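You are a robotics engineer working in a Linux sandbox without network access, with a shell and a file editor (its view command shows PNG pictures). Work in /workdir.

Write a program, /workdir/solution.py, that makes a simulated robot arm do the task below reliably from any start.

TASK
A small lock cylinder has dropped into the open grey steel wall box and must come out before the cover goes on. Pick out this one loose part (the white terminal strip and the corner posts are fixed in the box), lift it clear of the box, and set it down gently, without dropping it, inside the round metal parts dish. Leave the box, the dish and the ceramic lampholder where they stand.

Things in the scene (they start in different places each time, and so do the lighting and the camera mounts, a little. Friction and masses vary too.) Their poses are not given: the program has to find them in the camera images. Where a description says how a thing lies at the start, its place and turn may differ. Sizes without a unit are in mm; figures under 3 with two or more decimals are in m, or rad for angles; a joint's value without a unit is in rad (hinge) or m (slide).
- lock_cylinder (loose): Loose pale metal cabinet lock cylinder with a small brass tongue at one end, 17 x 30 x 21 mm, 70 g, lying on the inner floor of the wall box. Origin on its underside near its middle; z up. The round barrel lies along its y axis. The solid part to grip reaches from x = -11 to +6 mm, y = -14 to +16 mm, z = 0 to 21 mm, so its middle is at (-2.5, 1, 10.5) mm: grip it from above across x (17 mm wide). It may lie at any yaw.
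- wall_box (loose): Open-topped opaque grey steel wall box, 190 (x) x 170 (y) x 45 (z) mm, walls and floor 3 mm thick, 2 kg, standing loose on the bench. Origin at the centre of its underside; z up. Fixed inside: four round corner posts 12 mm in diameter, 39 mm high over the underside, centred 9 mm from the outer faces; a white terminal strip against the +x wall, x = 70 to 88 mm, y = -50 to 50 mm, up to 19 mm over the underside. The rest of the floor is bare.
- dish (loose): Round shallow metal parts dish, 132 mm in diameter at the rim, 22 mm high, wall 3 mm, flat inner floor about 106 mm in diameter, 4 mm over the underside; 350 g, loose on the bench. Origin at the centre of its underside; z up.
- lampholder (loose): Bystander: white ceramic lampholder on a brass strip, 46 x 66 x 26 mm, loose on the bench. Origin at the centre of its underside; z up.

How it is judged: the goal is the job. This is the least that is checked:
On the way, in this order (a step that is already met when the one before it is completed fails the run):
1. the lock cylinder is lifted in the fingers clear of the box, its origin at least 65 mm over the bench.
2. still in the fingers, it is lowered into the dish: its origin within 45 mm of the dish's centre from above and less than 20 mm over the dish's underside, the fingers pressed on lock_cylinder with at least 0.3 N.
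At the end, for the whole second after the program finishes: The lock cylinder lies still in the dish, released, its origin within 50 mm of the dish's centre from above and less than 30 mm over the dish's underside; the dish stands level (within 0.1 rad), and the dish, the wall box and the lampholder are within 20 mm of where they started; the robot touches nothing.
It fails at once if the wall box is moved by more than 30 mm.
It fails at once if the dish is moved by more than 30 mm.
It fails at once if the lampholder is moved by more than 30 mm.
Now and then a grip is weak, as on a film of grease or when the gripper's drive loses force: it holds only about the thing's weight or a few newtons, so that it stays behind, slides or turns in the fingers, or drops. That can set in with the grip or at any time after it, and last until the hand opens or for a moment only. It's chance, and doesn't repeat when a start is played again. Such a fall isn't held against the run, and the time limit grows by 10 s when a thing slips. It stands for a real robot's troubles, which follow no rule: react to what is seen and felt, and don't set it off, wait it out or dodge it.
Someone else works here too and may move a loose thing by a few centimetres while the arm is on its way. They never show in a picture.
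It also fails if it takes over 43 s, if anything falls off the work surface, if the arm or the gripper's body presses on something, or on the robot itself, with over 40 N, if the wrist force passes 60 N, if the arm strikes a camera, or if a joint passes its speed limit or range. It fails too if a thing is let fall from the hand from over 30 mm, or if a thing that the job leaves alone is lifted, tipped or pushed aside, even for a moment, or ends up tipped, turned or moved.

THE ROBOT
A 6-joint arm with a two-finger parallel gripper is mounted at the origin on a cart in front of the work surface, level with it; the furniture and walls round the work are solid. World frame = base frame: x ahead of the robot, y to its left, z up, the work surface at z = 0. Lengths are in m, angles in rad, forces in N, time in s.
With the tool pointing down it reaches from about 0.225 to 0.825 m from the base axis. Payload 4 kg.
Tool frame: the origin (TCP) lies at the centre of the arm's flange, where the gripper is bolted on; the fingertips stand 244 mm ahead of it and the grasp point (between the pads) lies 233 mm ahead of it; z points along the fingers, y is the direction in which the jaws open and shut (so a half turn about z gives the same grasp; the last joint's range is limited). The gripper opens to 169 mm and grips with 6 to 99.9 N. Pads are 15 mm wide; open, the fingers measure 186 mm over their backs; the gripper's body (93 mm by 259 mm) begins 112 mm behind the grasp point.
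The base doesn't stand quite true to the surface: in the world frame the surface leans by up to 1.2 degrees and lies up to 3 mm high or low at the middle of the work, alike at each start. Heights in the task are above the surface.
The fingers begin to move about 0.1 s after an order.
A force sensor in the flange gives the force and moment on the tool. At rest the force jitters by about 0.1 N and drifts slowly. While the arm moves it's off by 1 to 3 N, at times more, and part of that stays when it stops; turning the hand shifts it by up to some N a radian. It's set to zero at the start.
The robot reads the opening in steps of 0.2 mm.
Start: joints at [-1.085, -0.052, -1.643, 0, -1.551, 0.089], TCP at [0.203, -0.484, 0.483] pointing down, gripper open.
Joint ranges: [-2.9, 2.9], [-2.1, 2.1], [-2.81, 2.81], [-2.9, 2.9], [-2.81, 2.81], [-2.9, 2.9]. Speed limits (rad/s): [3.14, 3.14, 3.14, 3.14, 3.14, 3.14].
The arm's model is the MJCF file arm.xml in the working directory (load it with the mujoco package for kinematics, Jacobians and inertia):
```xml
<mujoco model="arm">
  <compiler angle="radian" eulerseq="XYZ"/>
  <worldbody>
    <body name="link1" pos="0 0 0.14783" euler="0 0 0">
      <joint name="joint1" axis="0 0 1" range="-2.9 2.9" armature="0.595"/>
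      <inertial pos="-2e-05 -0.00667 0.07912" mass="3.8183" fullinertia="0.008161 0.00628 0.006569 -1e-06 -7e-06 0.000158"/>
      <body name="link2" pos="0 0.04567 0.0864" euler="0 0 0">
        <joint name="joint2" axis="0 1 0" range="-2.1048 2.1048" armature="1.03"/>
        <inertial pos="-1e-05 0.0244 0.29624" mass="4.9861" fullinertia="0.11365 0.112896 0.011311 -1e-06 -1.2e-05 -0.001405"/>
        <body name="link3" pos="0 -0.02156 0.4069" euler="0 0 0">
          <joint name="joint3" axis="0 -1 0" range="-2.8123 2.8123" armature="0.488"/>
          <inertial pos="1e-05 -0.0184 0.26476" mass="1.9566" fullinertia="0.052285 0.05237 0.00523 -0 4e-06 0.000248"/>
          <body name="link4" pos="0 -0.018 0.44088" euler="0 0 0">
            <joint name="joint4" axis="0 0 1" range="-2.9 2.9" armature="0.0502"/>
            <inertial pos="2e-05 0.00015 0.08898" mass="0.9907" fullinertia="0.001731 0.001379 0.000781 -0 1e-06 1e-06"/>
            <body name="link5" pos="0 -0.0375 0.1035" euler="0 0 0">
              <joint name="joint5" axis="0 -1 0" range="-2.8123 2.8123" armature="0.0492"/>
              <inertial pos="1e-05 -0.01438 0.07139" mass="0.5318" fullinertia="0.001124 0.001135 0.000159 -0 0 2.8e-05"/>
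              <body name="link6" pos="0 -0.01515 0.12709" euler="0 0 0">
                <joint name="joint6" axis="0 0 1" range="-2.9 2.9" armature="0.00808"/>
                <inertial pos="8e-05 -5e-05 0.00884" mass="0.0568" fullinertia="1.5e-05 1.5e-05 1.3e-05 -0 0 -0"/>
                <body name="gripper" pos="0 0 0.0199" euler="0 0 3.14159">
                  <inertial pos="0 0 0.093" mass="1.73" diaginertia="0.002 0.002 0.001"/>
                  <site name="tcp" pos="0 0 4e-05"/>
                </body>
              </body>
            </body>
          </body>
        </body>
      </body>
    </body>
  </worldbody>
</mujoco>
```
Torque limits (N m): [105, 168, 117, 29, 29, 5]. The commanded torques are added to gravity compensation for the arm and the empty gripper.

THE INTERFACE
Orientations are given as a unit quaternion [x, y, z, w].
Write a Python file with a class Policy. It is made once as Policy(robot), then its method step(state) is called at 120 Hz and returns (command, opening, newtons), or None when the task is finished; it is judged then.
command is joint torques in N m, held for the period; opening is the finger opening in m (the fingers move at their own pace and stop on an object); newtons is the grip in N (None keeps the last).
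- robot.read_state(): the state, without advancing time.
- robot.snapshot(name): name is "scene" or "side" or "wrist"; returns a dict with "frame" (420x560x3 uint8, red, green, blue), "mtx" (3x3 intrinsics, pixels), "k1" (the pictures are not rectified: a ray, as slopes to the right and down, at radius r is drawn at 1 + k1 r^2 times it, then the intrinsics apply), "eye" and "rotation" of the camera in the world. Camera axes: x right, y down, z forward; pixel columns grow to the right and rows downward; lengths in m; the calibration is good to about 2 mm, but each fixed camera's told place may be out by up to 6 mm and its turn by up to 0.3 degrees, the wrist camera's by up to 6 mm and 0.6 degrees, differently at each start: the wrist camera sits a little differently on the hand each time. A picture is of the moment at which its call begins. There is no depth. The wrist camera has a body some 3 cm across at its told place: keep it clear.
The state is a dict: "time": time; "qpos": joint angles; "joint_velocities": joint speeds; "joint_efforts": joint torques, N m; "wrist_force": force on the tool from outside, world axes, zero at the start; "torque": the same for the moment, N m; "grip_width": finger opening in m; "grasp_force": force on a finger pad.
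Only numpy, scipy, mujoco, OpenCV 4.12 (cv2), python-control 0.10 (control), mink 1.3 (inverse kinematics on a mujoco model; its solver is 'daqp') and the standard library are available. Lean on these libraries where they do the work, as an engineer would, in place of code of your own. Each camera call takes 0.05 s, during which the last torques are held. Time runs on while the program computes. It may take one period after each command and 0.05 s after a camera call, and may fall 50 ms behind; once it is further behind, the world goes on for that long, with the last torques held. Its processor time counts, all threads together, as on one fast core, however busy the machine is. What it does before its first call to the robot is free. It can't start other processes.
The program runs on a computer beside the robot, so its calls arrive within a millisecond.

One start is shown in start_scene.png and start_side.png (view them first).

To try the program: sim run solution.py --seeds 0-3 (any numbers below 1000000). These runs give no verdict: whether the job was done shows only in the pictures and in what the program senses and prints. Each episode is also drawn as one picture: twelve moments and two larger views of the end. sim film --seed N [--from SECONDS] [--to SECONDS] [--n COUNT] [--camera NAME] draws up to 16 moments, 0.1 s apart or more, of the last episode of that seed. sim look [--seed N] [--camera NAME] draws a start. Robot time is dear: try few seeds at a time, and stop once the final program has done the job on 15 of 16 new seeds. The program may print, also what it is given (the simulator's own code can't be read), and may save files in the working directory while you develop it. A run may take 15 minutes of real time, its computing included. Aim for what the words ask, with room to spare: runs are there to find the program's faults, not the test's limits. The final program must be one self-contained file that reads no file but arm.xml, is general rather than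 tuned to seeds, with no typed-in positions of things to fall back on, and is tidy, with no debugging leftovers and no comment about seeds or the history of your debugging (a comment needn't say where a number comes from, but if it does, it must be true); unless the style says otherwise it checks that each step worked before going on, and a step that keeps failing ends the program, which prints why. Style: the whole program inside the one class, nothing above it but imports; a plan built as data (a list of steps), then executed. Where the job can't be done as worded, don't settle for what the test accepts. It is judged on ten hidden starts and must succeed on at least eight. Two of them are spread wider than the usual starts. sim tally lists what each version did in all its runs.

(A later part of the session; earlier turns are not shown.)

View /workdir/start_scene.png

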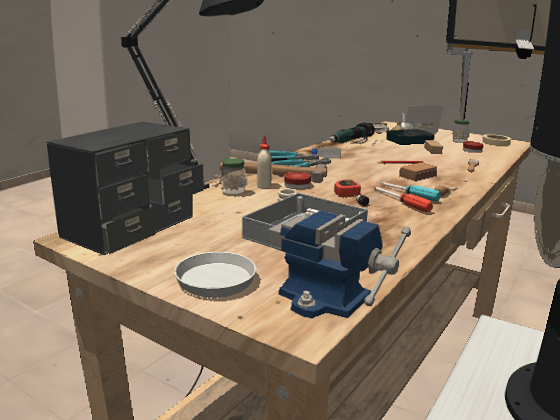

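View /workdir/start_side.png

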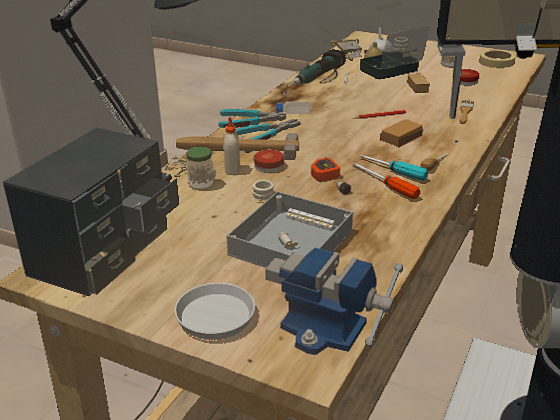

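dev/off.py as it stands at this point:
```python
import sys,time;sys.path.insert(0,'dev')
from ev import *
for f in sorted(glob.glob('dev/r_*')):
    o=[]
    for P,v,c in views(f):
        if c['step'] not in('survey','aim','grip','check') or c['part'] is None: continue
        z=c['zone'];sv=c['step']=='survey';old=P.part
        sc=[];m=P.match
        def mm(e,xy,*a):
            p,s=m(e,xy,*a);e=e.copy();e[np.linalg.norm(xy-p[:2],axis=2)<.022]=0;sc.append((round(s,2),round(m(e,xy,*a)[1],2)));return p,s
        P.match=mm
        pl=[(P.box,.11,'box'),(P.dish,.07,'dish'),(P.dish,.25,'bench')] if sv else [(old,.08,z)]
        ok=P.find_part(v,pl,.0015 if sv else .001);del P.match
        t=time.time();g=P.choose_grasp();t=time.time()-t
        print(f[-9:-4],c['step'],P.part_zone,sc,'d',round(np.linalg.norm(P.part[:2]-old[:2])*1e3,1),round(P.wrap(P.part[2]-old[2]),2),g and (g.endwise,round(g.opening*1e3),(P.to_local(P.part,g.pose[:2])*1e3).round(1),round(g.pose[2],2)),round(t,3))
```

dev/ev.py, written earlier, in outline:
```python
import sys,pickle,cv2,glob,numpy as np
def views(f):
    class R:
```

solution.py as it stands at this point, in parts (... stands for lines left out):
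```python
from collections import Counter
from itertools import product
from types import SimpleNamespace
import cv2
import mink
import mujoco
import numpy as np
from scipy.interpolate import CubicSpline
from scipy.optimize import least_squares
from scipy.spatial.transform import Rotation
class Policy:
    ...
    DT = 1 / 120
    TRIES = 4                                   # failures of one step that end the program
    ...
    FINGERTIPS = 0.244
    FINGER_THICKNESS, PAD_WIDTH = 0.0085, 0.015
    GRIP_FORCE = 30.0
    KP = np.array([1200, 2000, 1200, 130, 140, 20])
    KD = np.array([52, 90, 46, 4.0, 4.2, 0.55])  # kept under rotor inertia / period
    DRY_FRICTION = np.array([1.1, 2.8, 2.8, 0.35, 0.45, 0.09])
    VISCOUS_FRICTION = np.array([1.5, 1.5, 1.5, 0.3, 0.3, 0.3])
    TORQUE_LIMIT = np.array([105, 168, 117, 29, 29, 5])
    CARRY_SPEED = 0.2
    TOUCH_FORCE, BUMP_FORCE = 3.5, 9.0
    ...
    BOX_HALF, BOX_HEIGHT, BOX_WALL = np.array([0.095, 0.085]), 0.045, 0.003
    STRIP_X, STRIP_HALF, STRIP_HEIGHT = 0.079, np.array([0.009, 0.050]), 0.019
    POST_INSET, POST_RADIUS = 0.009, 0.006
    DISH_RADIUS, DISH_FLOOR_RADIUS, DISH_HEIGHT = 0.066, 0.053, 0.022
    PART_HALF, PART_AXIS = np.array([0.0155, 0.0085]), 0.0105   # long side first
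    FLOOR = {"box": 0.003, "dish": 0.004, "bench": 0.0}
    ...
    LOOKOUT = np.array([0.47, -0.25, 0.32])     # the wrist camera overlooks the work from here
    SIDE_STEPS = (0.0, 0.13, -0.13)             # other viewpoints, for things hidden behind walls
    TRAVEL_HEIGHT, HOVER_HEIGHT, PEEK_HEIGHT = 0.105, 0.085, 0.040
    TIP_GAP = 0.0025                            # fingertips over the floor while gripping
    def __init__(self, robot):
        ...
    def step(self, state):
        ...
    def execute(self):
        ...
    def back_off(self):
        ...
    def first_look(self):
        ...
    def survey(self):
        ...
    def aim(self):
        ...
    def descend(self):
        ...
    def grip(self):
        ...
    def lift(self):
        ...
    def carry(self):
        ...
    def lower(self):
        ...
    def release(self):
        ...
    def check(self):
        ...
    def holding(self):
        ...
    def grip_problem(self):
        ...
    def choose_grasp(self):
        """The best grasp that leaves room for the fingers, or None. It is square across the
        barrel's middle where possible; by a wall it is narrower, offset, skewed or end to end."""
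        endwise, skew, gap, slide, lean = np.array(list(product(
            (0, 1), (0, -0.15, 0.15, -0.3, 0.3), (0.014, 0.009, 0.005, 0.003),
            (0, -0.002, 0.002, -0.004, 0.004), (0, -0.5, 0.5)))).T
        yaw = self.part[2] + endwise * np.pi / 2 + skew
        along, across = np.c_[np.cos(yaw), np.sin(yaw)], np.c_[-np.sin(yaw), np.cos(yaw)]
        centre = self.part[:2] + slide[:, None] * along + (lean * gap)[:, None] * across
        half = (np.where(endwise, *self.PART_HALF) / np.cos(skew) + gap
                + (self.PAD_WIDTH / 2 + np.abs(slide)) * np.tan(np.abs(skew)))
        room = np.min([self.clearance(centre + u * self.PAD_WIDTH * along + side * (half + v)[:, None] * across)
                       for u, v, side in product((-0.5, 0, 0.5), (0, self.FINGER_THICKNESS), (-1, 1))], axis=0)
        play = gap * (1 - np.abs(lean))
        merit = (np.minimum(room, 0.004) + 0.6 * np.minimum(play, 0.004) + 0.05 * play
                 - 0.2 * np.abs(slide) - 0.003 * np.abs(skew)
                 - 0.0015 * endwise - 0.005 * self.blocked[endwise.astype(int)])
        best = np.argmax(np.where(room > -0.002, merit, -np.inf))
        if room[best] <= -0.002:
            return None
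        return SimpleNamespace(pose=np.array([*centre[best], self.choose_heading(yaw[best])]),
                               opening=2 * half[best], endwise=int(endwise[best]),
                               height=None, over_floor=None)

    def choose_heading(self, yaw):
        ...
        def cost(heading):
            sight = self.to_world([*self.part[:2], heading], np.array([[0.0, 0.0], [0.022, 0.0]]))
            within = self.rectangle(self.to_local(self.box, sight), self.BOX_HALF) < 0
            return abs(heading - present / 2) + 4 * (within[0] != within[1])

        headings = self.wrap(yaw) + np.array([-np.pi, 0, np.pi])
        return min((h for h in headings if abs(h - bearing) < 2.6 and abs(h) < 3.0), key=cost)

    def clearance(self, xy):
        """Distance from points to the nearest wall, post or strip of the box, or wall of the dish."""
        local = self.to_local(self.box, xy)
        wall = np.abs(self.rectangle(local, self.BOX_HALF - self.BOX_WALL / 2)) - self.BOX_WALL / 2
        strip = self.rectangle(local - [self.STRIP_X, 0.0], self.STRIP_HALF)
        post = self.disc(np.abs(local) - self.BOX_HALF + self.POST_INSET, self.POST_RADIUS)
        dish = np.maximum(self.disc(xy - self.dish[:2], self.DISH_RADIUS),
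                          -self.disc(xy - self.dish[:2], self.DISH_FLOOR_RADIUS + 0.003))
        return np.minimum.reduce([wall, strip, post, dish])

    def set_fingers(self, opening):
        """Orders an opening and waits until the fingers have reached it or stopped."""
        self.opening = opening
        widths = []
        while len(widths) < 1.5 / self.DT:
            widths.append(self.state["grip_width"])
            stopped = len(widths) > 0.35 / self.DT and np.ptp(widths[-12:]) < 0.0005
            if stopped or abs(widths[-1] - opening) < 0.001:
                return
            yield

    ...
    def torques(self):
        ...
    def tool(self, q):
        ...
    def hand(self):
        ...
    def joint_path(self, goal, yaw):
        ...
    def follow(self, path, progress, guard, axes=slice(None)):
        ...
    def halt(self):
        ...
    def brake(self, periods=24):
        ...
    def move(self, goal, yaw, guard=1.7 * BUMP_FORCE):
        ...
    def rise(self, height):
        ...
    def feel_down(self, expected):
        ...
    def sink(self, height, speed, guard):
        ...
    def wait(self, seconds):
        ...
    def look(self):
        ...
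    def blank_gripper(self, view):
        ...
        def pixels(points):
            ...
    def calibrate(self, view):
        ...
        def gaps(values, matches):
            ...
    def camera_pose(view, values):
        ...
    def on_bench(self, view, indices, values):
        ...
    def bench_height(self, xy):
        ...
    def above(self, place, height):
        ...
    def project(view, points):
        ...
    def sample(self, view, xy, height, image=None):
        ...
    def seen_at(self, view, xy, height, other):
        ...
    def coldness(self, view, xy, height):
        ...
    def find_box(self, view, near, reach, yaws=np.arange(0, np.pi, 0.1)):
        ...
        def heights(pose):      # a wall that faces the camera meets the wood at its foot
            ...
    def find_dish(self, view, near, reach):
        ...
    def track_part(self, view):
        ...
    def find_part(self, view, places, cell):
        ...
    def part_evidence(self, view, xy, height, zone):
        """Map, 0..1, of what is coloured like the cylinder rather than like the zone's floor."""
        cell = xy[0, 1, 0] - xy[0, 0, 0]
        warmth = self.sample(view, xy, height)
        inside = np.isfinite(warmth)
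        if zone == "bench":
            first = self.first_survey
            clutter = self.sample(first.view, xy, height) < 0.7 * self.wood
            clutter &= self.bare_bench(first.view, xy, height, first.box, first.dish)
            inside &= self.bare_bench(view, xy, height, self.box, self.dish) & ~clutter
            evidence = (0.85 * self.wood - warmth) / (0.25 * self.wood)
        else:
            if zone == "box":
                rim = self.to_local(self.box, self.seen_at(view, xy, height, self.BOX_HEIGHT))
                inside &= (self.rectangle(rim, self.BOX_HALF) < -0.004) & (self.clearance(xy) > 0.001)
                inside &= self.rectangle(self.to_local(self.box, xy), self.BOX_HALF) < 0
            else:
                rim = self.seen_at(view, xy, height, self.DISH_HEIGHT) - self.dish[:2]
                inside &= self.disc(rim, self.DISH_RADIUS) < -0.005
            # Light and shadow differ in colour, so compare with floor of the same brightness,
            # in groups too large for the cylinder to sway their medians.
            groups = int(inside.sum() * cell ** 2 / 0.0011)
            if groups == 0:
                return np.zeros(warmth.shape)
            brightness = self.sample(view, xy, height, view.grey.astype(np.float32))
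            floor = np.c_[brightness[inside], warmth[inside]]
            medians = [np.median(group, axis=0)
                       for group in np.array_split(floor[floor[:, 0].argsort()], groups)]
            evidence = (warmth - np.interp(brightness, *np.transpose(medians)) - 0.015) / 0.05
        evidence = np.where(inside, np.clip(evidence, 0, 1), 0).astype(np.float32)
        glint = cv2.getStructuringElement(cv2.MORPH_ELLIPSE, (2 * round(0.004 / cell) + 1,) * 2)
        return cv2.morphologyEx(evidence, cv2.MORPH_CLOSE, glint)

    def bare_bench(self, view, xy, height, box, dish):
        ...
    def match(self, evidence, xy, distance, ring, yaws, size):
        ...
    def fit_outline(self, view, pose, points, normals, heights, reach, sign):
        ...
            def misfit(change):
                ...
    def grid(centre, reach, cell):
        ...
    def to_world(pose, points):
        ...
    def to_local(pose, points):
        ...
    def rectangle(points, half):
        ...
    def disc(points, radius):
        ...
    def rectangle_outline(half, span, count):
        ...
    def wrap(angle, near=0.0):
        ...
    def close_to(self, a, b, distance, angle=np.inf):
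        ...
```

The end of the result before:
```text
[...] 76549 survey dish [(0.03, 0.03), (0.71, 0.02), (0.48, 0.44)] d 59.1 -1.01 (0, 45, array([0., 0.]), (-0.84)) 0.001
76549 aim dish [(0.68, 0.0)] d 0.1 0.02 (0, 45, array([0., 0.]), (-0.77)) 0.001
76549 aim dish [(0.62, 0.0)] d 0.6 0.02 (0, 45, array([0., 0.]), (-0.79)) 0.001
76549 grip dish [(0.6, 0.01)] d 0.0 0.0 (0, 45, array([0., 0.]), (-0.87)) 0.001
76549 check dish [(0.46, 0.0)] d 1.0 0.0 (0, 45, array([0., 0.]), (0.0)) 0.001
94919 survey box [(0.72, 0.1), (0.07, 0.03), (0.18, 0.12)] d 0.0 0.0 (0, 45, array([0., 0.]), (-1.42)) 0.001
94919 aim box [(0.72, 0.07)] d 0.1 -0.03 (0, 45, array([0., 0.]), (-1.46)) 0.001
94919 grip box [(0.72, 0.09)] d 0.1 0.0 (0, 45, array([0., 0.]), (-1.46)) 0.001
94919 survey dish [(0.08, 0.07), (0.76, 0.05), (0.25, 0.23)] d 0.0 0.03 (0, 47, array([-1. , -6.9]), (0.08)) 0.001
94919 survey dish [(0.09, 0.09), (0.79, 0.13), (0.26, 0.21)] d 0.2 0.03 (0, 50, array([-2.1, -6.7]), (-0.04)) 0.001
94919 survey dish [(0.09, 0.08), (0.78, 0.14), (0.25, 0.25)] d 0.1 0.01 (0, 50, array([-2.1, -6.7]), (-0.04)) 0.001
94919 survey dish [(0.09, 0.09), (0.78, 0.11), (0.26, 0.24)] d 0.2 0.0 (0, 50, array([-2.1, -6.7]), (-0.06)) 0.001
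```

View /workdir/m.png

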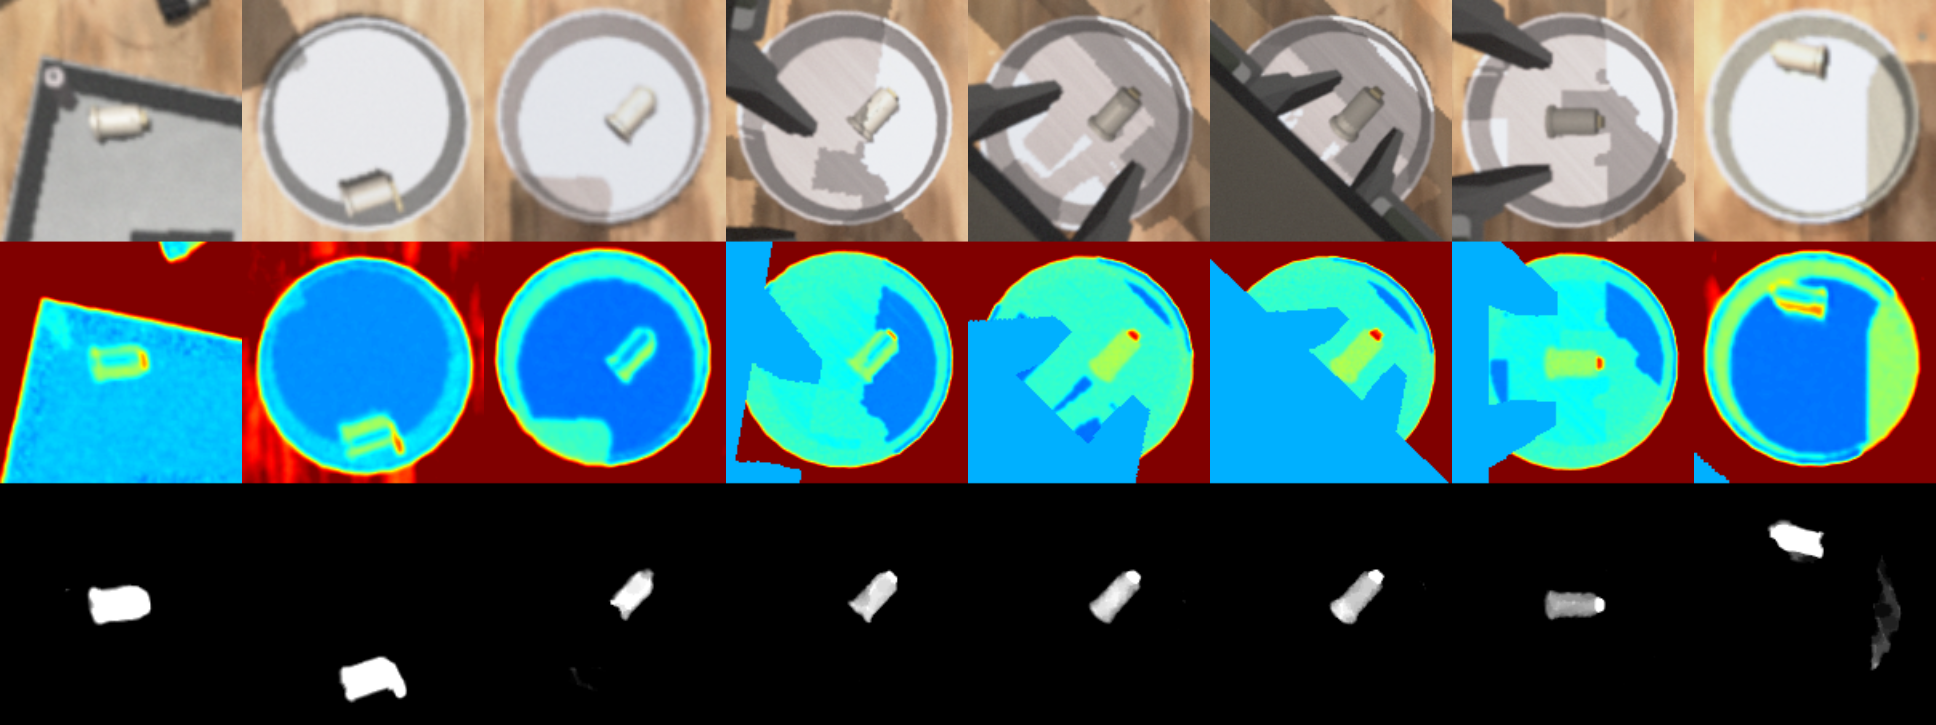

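```bash
cd /workdir; cat > dev/ed.py <<'E'
s=open('solution.py').read()
def rep(a,b):
    global s
    assert s.count(a)==1,a
    s=s.replace(a,b)
def cut(a,b,new):
    global s
    i=s.index(a);j=s.index(b,i);s=s[:i]+new+s[j:]
def save(): open('solution.py','w').write(s)
E
python - <<'E'
import sys;sys.path.insert(0,'dev')
from ed import *
cut("    def clearance","    def set_fingers",'''    def clearance(self, xy, zone):
        """Signed distance from points to whatever bounds the free floor of a zone."""
        local = self.to_local(self.box, xy)
        if zone == "dish":
            return -self.disc(xy - self.dish[:2], self.DISH_FLOOR_RADIUS + 0.003)
        if zone == "bench":
            return np.minimum(self.rectangle(local, self.BOX_HALF),
                              self.disc(xy - self.dish[:2], self.DISH_RADIUS))
        return np.minimum.reduce([
            -self.rectangle(local, self.BOX_HALF - self.BOX_WALL),
            self.rectangle(local - [self.STRIP_X, 0.0], self.STRIP_HALF),
            self.disc(np.abs(local) - self.BOX_HALF + self.POST_INSET, self.POST_RADIUS)])

''')
cut("        room = np.min([","        play =",'''        corners = [centre + u * self.PAD_WIDTH * along + side * (half + v)[:, None] * across
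                   for u, v, side in product((-0.5, 0, 0.5), (0, self.FINGER_THICKNESS), (-1, 1))]
        room = self.clearance(np.array(corners), self.part_zone).min(axis=0)
''')
cut("            first = self.first_survey\n","        else:\n            if zone",'''            # Only what has turned cold since the first survey: the bench is full of other things.
            first = self.first_survey
            was = np.where(self.bare_bench(first.view, xy, height, first.box, first.dish),
                           self.sample(first.view, xy, height), self.wood)
            inside &= self.bare_bench(view, xy, height, self.box, self.dish) & np.isfinite(was)
            evidence = (np.minimum(was, self.wood) - warmth) / (0.25 * self.wood) - 0.5
''')
cut("                inside &= (self.rectangle(rim","            else:",'''                inside &= (self.rectangle(rim, self.BOX_HALF) < -0.004) & (self.clearance(xy, zone) > 0.001)
''')
cut("            medians = [","        evidence = np.where(inside",'''            usual = [(np.median(group[:, 0]), np.percentile(group[:, 1], 25))
                     for group in np.array_split(floor[floor[:, 0].argsort()], groups)]
            evidence = (warmth - np.interp(brightness, *np.transpose(usual)) - 0.018) / 0.04
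''')
rep("to sway their medians","to fill")
rep("/ 0.0011)","/ 0.0013)")
save()
E
python dev/off.py | sed 's/np.float64//g'
```

```text
24530 survey box [(0.72, 0.34), (0.01, 0.0), (0.0, 0.0)] d 0.0 0.0 (0, 45, array([0., 0.]), (1.23)) 0.001
24530 aim box [(0.74, 0.44)] d 0.2 0.02 (0, 45, array([0., 0.]), (1.23)) 0.001
24530 grip box [(0.74, 0.43)] d 0.0 0.0 (0, 45, array([0., 0.]), (1.22)) 0.001
24530 check dish [(0.75, 0.21)] d 0.2 0.0 (0, 45, array([0., 0.]), (-0.11)) 0.001
24530 survey dish [(0.38, 0.28), (0.78, 0.02), (0.04, 0.04)] d 0.4 0.01 (0, 45, array([0., 0.]), (-0.14)) 0.001
24530 aim dish [(0.78, 0.2)] d 0.4 -0.01 (0, 45, array([0., 0.]), (-0.16)) 0.001
24530 grip dish [(0.76, 0.19)] d 0.6 -0.0 (0, 45, array([0., 0.]), (-0.11)) 0.001
24530 check dish [(0.79, 0.18)] d 0.1 0.01 (0, 45, array([0., 0.]), (-0.03)) 0.001
18770 survey box [(0.68, 0.11), (0.0, 0.0), (0.0, 0.0)] d 1.4 0.02 (0, 45, array([0., 0.]), (-0.99)) 0.001
18770 aim box [(0.72, 0.1)] d 0.6 0.01 (0, 45, array([0., 0.]), (-1.0)) 0.001
18770 grip box [(0.72, 0.16)] d 3.8 0.01 (0, 45, array([0., 0.]), (-1.01)) 0.001
18770 check dish [(0.77, 0.04)] d 0.4 -0.0 (0, 45, array([0., 0.]), (0.03)) 0.001
19220 survey box [(0.74, 0.07), (0.55, 0.19), (0.0, 0.0)] d 0.0 0.0 (0, 45, array([0., 0.]), (-0.29)) 0.001
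19220 aim box [(0.74, 0.04)] d 0.2 0.0 (0, 45, array([0., 0.]), (-0.32)) 0.001
19220 grip box [(0.79, 0.08)] d 0.1 -0.0 (0, 45, array([0., 0.]), (-0.32)) 0.001
19220 check dish [(0.78, 0.16)] d 0.5 -0.01 (0, 45, array([0., 0.]), (-0.0)) 0.001
19294 survey box [(0.78, 0.14), (0.09, 0.08), (0.0, 0.0)] d 0.4 -0.02 (0, 45, array([0., 0.]), (-1.1)) 0.001
19294 aim box [(0.73, 0.36)] d 0.2 0.01 (0, 45, array([0., 0.]), (-1.14)) 0.001
19294 grip box [(0.73, 0.35)] d 0.0 0.0 (0, 45, array([0., 0.]), (-1.1)) 0.001
19294 check dish [(0.57, 0.15)] d 0.4 0.01 (0, 45, array([0., 0.]), (0.04)) 0.001
54740 survey box [(0.67, 0.08), (0.0, 0.0), (0.0, 0.0)] d 0.2 0.02 (0, 45, array([0., 0.]), (0.06)) 0.001
54740 aim box [(0.72, 0.13)] d 0.1 -0.0 (0, 45, array([0., 0.]), (-0.01)) 0.001
54740 grip box [(0.71, 0.16)] d 0.0 0.0 (0, 45, array([0., 0.]), (-0.04)) 0.001
54740 survey box [(0.66, 0.05), (0.0, 0.0), (0.43, 0.42)] d 1.2 0.08 (1, 63, array([ 0.6, -4. ]), (1.62)) 0.001
54740 survey box [(0.66, 0.05), (0.0, 0.0), (0.41, 0.39)] d 1.5 0.0 (1, 45, array([ 0.6, -4. ]), (1.55)) 0.001
54740 survey box [(0.66, 0.05), (0.0, 0.0), (0.43, 0.4)] d 1.5 0.0 (1, 45, array([ 0.6, -4. ]), (1.55)) 0.001
54740 survey box [(0.66, 0.06), (0.0, 0.0), (0.41, 0.39)] d 1.5 0.0 (1, 45, array([ 0.6, -4. ]), (1.55)) 0.001
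71485 survey box [(0.69, 0.12), (0.0, 0.0), (0.0, 0.0)] d 0.0 0.0 (0, 45, array([0., 0.]), (0.09)) 0.001
71485 aim box [(0.71, 0.18)] d 0.0 0.01 (0, 45, array([0., 0.]), (0.13)) 0.001
71485 grip box [(0.7, 0.16)] d 0.0 0.01 (0, 45, array([0., 0.]), (0.11)) 0.001
71485 survey dish [(0.08, 0.08), (0.67, 0.08), (0.51, 0.36)] d 0.0 0.01 None 0.001
71485 survey dish [(0.08, 0.07), (0.67, 0.08), (0.51, 0.36)] d 0.1 0.03 None 0.001
71485 survey dish [(0.08, 0.07), (0.67, 0.07), (0.49, 0.45)] d 0.1 -0.03 None 0.001
71485 survey dish [(0.08, 0.07), (0.67, 0.08), (0.62, 0.35)] d 0.2 0.02 (1, 46, array([-2.6,  3.4]), (1.44)) 0.001
76549 survey dish [(0.72, 0.06), (0.78, 0.16), (0.0, 0.0)] d 257.7 1.12 None 0.001
76549 aim box [(0.73, 0.12)] d 0.0 -0.01 (0, 45, array([0., 0.]), (-0.95)) 0.001
76549 grip box [(0.73, 0.14)] d 0.0 -0.0 (0, 45, array([0., 0.]), (-0.96)) 0.001
76549 survey dish [(0.05, 0.04), (0.85, 0.76), (0.55, 0.56)] d 57.8 -1.01 (0, 45, array([0., 0.]), (-0.83)) 0.001
76549 survey dish [(0.04, 0.04), (0.85, 0.76), (0.55, 0.56)] d 58.8 -1.01 (0, 45, array([0., 0.]), (-0.84)) 0.001
76549 aim dish [(0.8, 0.0)] d 0.1 0.02 (0, 45, array([0., 0.]), (-0.77)) 0.001
76549 aim dish [(0.59, 0.6)] d 49.6 0.29 (1, 37, array([ 0., -4.]), (1.05)) 0.001
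76549 grip dish [(0.74, 0.02)] d 0.0 0.0 (0, 45, array([0., 0.]), (-0.87)) 0.001
76549 check dish [(0.64, 0.0)] d 0.0 0.0 (0, 45, array([0., 0.]), (0.0)) 0.001
94919 survey box [(0.7, 0.11), (0.15, 0.1), (0.0, 0.0)] d 0.1 0.0 (0, 45, array([0., 0.]), (-1.42)) 0.001
94919 aim box [(0.71, 0.08)] d 0.1 -0.03 (0, 45, array([0., 0.]), (-1.46)) 0.001
94919 grip box [(0.71, 0.09)] d 0.1 0.0 (0, 45, array([0., 0.]), (-1.46)) 0.001
94919 survey bench [(0.09, 0.08), (0.75, 0.14), (0.76, 0.24)] d 196.0 1.11 (0, 45, array([0., 0.]), (1.31)) 0.001
94919 survey bench [(0.1, 0.09), (0.71, 0.14), (0.73, 0.24)] d 196.9 1.08 (0, 45, array([0., 0.]), (1.32)) 0.001
94919 survey bench [(0.1, 0.09), (0.72, 0.11), (0.76, 0.25)] d 196.2 1.06 (0, 45, array([0., 0.]), (1.3)) 0.001
94919 survey bench [(0.1, 0.09), (0.72, 0.12), (0.74, 0.25)] d 196.2 1.07 (0, 45, array([0., 0.]), (1.3)) 0.001
```

```bash
cd /workdir; python - <<'E'
import sys;sys.path.insert(0,'dev')
from ed import *
cut("            # Light and shadow differ","        evidence = np.where(inside",'''            # Light and shadow differ in colour, so compare with floor of the same brightness.
            # Only levels of brightness that cover more area than the cylinder does are floor.
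            brightness = np.log(self.sample(view, xy, height, view.grey.astype(np.float32)) + 4)
            alike = [inside & (np.abs(brightness - level) < 0.08) for level in np.arange(3.2, 5.6, 0.06)]
            usual = [(brightness[mask].mean(), np.median(warmth[mask]))
                     for mask in alike if mask.sum() * cell ** 2 > 0.0008]
            if not usual:
                return np.zeros(warmth.shape)
            evidence = (warmth - np.interp(brightness, *np.transpose(usual)) - 0.015) / 0.04
''')
save()
E
python dev/off.py | sed 's/np.float64//g' | cut -c1-100
cat > dev/b.py <<'E'
import sys;sys.path.insert(0,'dev')
from ev import *
T=[]
for f in sorted(glob.glob('dev/r_*'))[-4:]:
    for P,v,c in views(f):
        if c['step']=='survey' and c['st']['time']>8:
            xy=P.grid(P.dish,.25,.0015);e=P.part_evidence(v,xy,.0105,'bench')
            px=P.project(v,np.dstack([xy,P.bench_height(xy)+.0105])).astype(np.float32);im=cv2.remap(c['frame'][:,:,::-1].copy(),px,None,1)
            T.append(np.vstack([im,cv2.cvtColor((e*255).astype(np.uint8),8)]));break
cv2.imwrite('m.png',np.hstack(T))
E
python dev/b.py
```

View /workdir/m.png

```text
24530 survey box [(0.73, 0.29), (0.01, 0.0), (0.0, 0.0)] d 0.4 -0.01 (0, 45, array([0., 0.]), (1.21)
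24530 aim box [(0.74, 0.4)] d 0.2 0.02 (0, 45, array([0., 0.]), (1.23)) 0.001
24530 grip box [(0.74, 0.4)] d 0.0 0.0 (0, 45, array([0., 0.]), (1.22)) 0.001
24530 check dish [(0.75, 0.2)] d 0.2 0.0 (0, 45, array([0., 0.]), (-0.11)) 0.001
24530 survey dish [(0.29, 0.24), (0.77, 0.03), (0.04, 0.04)] d 0.4 0.01 (0, 45, array([0., 0.]), (-0
24530 aim dish [(0.78, 0.16)] d 0.4 -0.01 (0, 45, array([0., 0.]), (-0.16)) 0.001
24530 grip dish [(0.76, 0.07)] d 0.6 -0.0 (0, 45, array([0., 0.]), (-0.11)) 0.001
24530 check dish [(0.77, 0.18)] d 0.1 0.01 (0, 45, array([0., 0.]), (-0.03)) 0.001
18770 survey box [(0.68, 0.11), (0.0, 0.0), (0.0, 0.0)] d 1.4 0.02 (0, 45, array([0., 0.]), (-0.99))
18770 aim box [(0.72, 0.1)] d 0.6 0.01 (0, 45, array([0., 0.]), (-1.0)) 0.001
18770 grip box [(0.72, 0.16)] d 3.8 0.01 (0, 45, array([0., 0.]), (-1.01)) 0.001
18770 check dish [(0.76, 0.04)] d 0.4 -0.0 (0, 45, array([0., 0.]), (0.03)) 0.001
19220 survey box [(0.74, 0.07), (0.01, 0.0), (0.0, 0.0)] d 0.0 0.0 (0, 45, array([0., 0.]), (-0.29))
19220 aim box [(0.74, 0.04)] d 0.2 0.0 (0, 45, array([0., 0.]), (-0.32)) 0.001
19220 grip box [(0.79, 0.08)] d 0.1 -0.0 (0, 45, array([0., 0.]), (-0.32)) 0.001
19220 check dish [(0.78, 0.2)] d 0.5 -0.01 (0, 45, array([0., 0.]), (-0.0)) 0.001
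19294 survey box [(0.79, 0.12), (0.02, 0.02), (0.0, 0.0)] d 0.4 -0.02 (0, 45, array([0., 0.]), (-1.1
19294 aim box [(0.74, 0.34)] d 0.2 0.01 (0, 45, array([0., 0.]), (-1.14)) 0.001
19294 grip box [(0.73, 0.34)] d 0.0 0.0 (0, 45, array([0., 0.]), (-1.1)) 0.001
19294 check dish [(0.49, 0.32)] d 3.5 0.01 (0, 45, array([0., 0.]), (0.04)) 0.001
54740 survey box [(0.66, 0.07), (0.0, 0.0), (0.0, 0.0)] d 0.2 0.02 (0, 45, array([0., 0.]), (0.06)) 
54740 aim box [(0.72, 0.13)] d 0.1 -0.0 (0, 45, array([0., 0.]), (-0.01)) 0.001
54740 grip box [(0.72, 0.16)] d 0.0 0.0 (0, 45, array([0., 0.]), (-0.04)) 0.001
54740 survey box [(0.66, 0.05), (0.0, 0.0), (0.43, 0.42)] d 1.2 0.08 (1, 63, array([ 0.6, -4. ]), (1
54740 survey box [(0.65, 0.05), (0.0, 0.0), (0.41, 0.39)] d 1.5 0.0 (1, 45, array([ 0.6, -4. ]), (1.
54740 survey box [(0.65, 0.05), (0.0, 0.0), (0.43, 0.4)] d 1.5 0.0 (1, 53, array([ 0.6, -4. ]), (1.5
54740 survey box [(0.65, 0.06), (0.0, 0.0), (0.41, 0.39)] d 1.5 0.0 (1, 53, array([ 0.6, -4. ]), (1.
71485 survey box [(0.7, 0.12), (0.0, 0.0), (0.0, 0.0)] d 0.0 0.0 (0, 45, array([0., 0.]), (0.09)) 0.
71485 aim box [(0.72, 0.18)] d 0.0 0.01 (0, 45, array([0., 0.]), (0.13)) 0.001
71485 grip box [(0.71, 0.14)] d 0.0 0.01 (0, 45, array([0., 0.]), (0.11)) 0.001
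71485 survey dish [(0.08, 0.08), (0.68, 0.07), (0.51, 0.36)] d 0.0 0.01 None 0.001
71485 survey dish [(0.08, 0.07), (0.68, 0.06), (0.51, 0.36)] d 0.2 -0.02 None 0.001
71485 survey dish [(0.08, 0.07), (0.69, 0.07), (0.49, 0.45)] d 0.1 -0.03 None 0.001
71485 survey dish [(0.08, 0.07), (0.68, 0.06), (0.62, 0.35)] d 0.1 0.03 None 0.001
76549 survey box [(0.72, 0.06), (0.25, 0.0), (0.0, 0.0)] d 1.6 0.01 (0, 45, array([0., 0.]), (-0.94)
76549 aim box [(0.73, 0.12)] d 0.0 -0.01 (0, 45, array([0., 0.]), (-0.95)) 0.001
76549 grip box [(0.73, 0.14)] d 0.0 -0.0 (0, 45, array([0., 0.]), (-0.96)) 0.001
76549 survey dish [(0.06, 0.05), (0.79, 0.08), (0.55, 0.56)] d 57.8 -1.01 (0, 45, array([0., 0.]), (
76549 survey dish [(0.04, 0.04), (0.8, 0.09), (0.55, 0.56)] d 58.8 -1.01 (0, 45, array([0., 0.]), (-
76549 aim dish [(0.8, 0.0)] d 0.1 0.02 (0, 45, array([0., 0.]), (-0.77)) 0.001
76549 aim dish [(0.78, 0.01)] d 0.2 -0.02 (0, 45, array([0., 0.]), (-0.83)) 0.001
76549 grip dish [(0.78, 0.02)] d 0.0 0.0 (0, 45, array([0., 0.]), (-0.87)) 0.001
76549 check dish [(0.6, 0.0)] d 0.0 0.0 (0, 45, array([0., 0.]), (0.0)) 0.001
94919 survey box [(0.71, 0.1), (0.0, 0.0), (0.0, 0.0)] d 0.0 0.0 (0, 45, array([0., 0.]), (-1.42)) 0
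94919 aim box [(0.71, 0.07)] d 0.1 -0.03 (0, 45, array([0., 0.]), (-1.46)) 0.001
94919 grip box [(0.72, 0.09)] d 0.1 0.0 (0, 45, array([0., 0.]), (-1.46)) 0.001
94919 survey dish [(0.09, 0.09), (0.77, 0.0), (0.76, 0.24)] d 0.0 0.03 (1, 46, array([1.2, 3.8]), (1
94919 survey dish [(0.1, 0.09), (0.75, 0.0), (0.73, 0.24)] d 0.2 -0.02 (1, 46, array([1.2, 3.8]), (1
94919 survey dish [(0.1, 0.09), (0.76, 0.0), (0.76, 0.25)] d 0.2 -0.01 (1, 46, array([1.2, 3.8]), (1
94919 survey dish [(0.1, 0.09), (0.75, 0.0), (0.74, 0.25)] d 0.0 0.02 (1, 46, array([1.2, 3.8]), (1.
```

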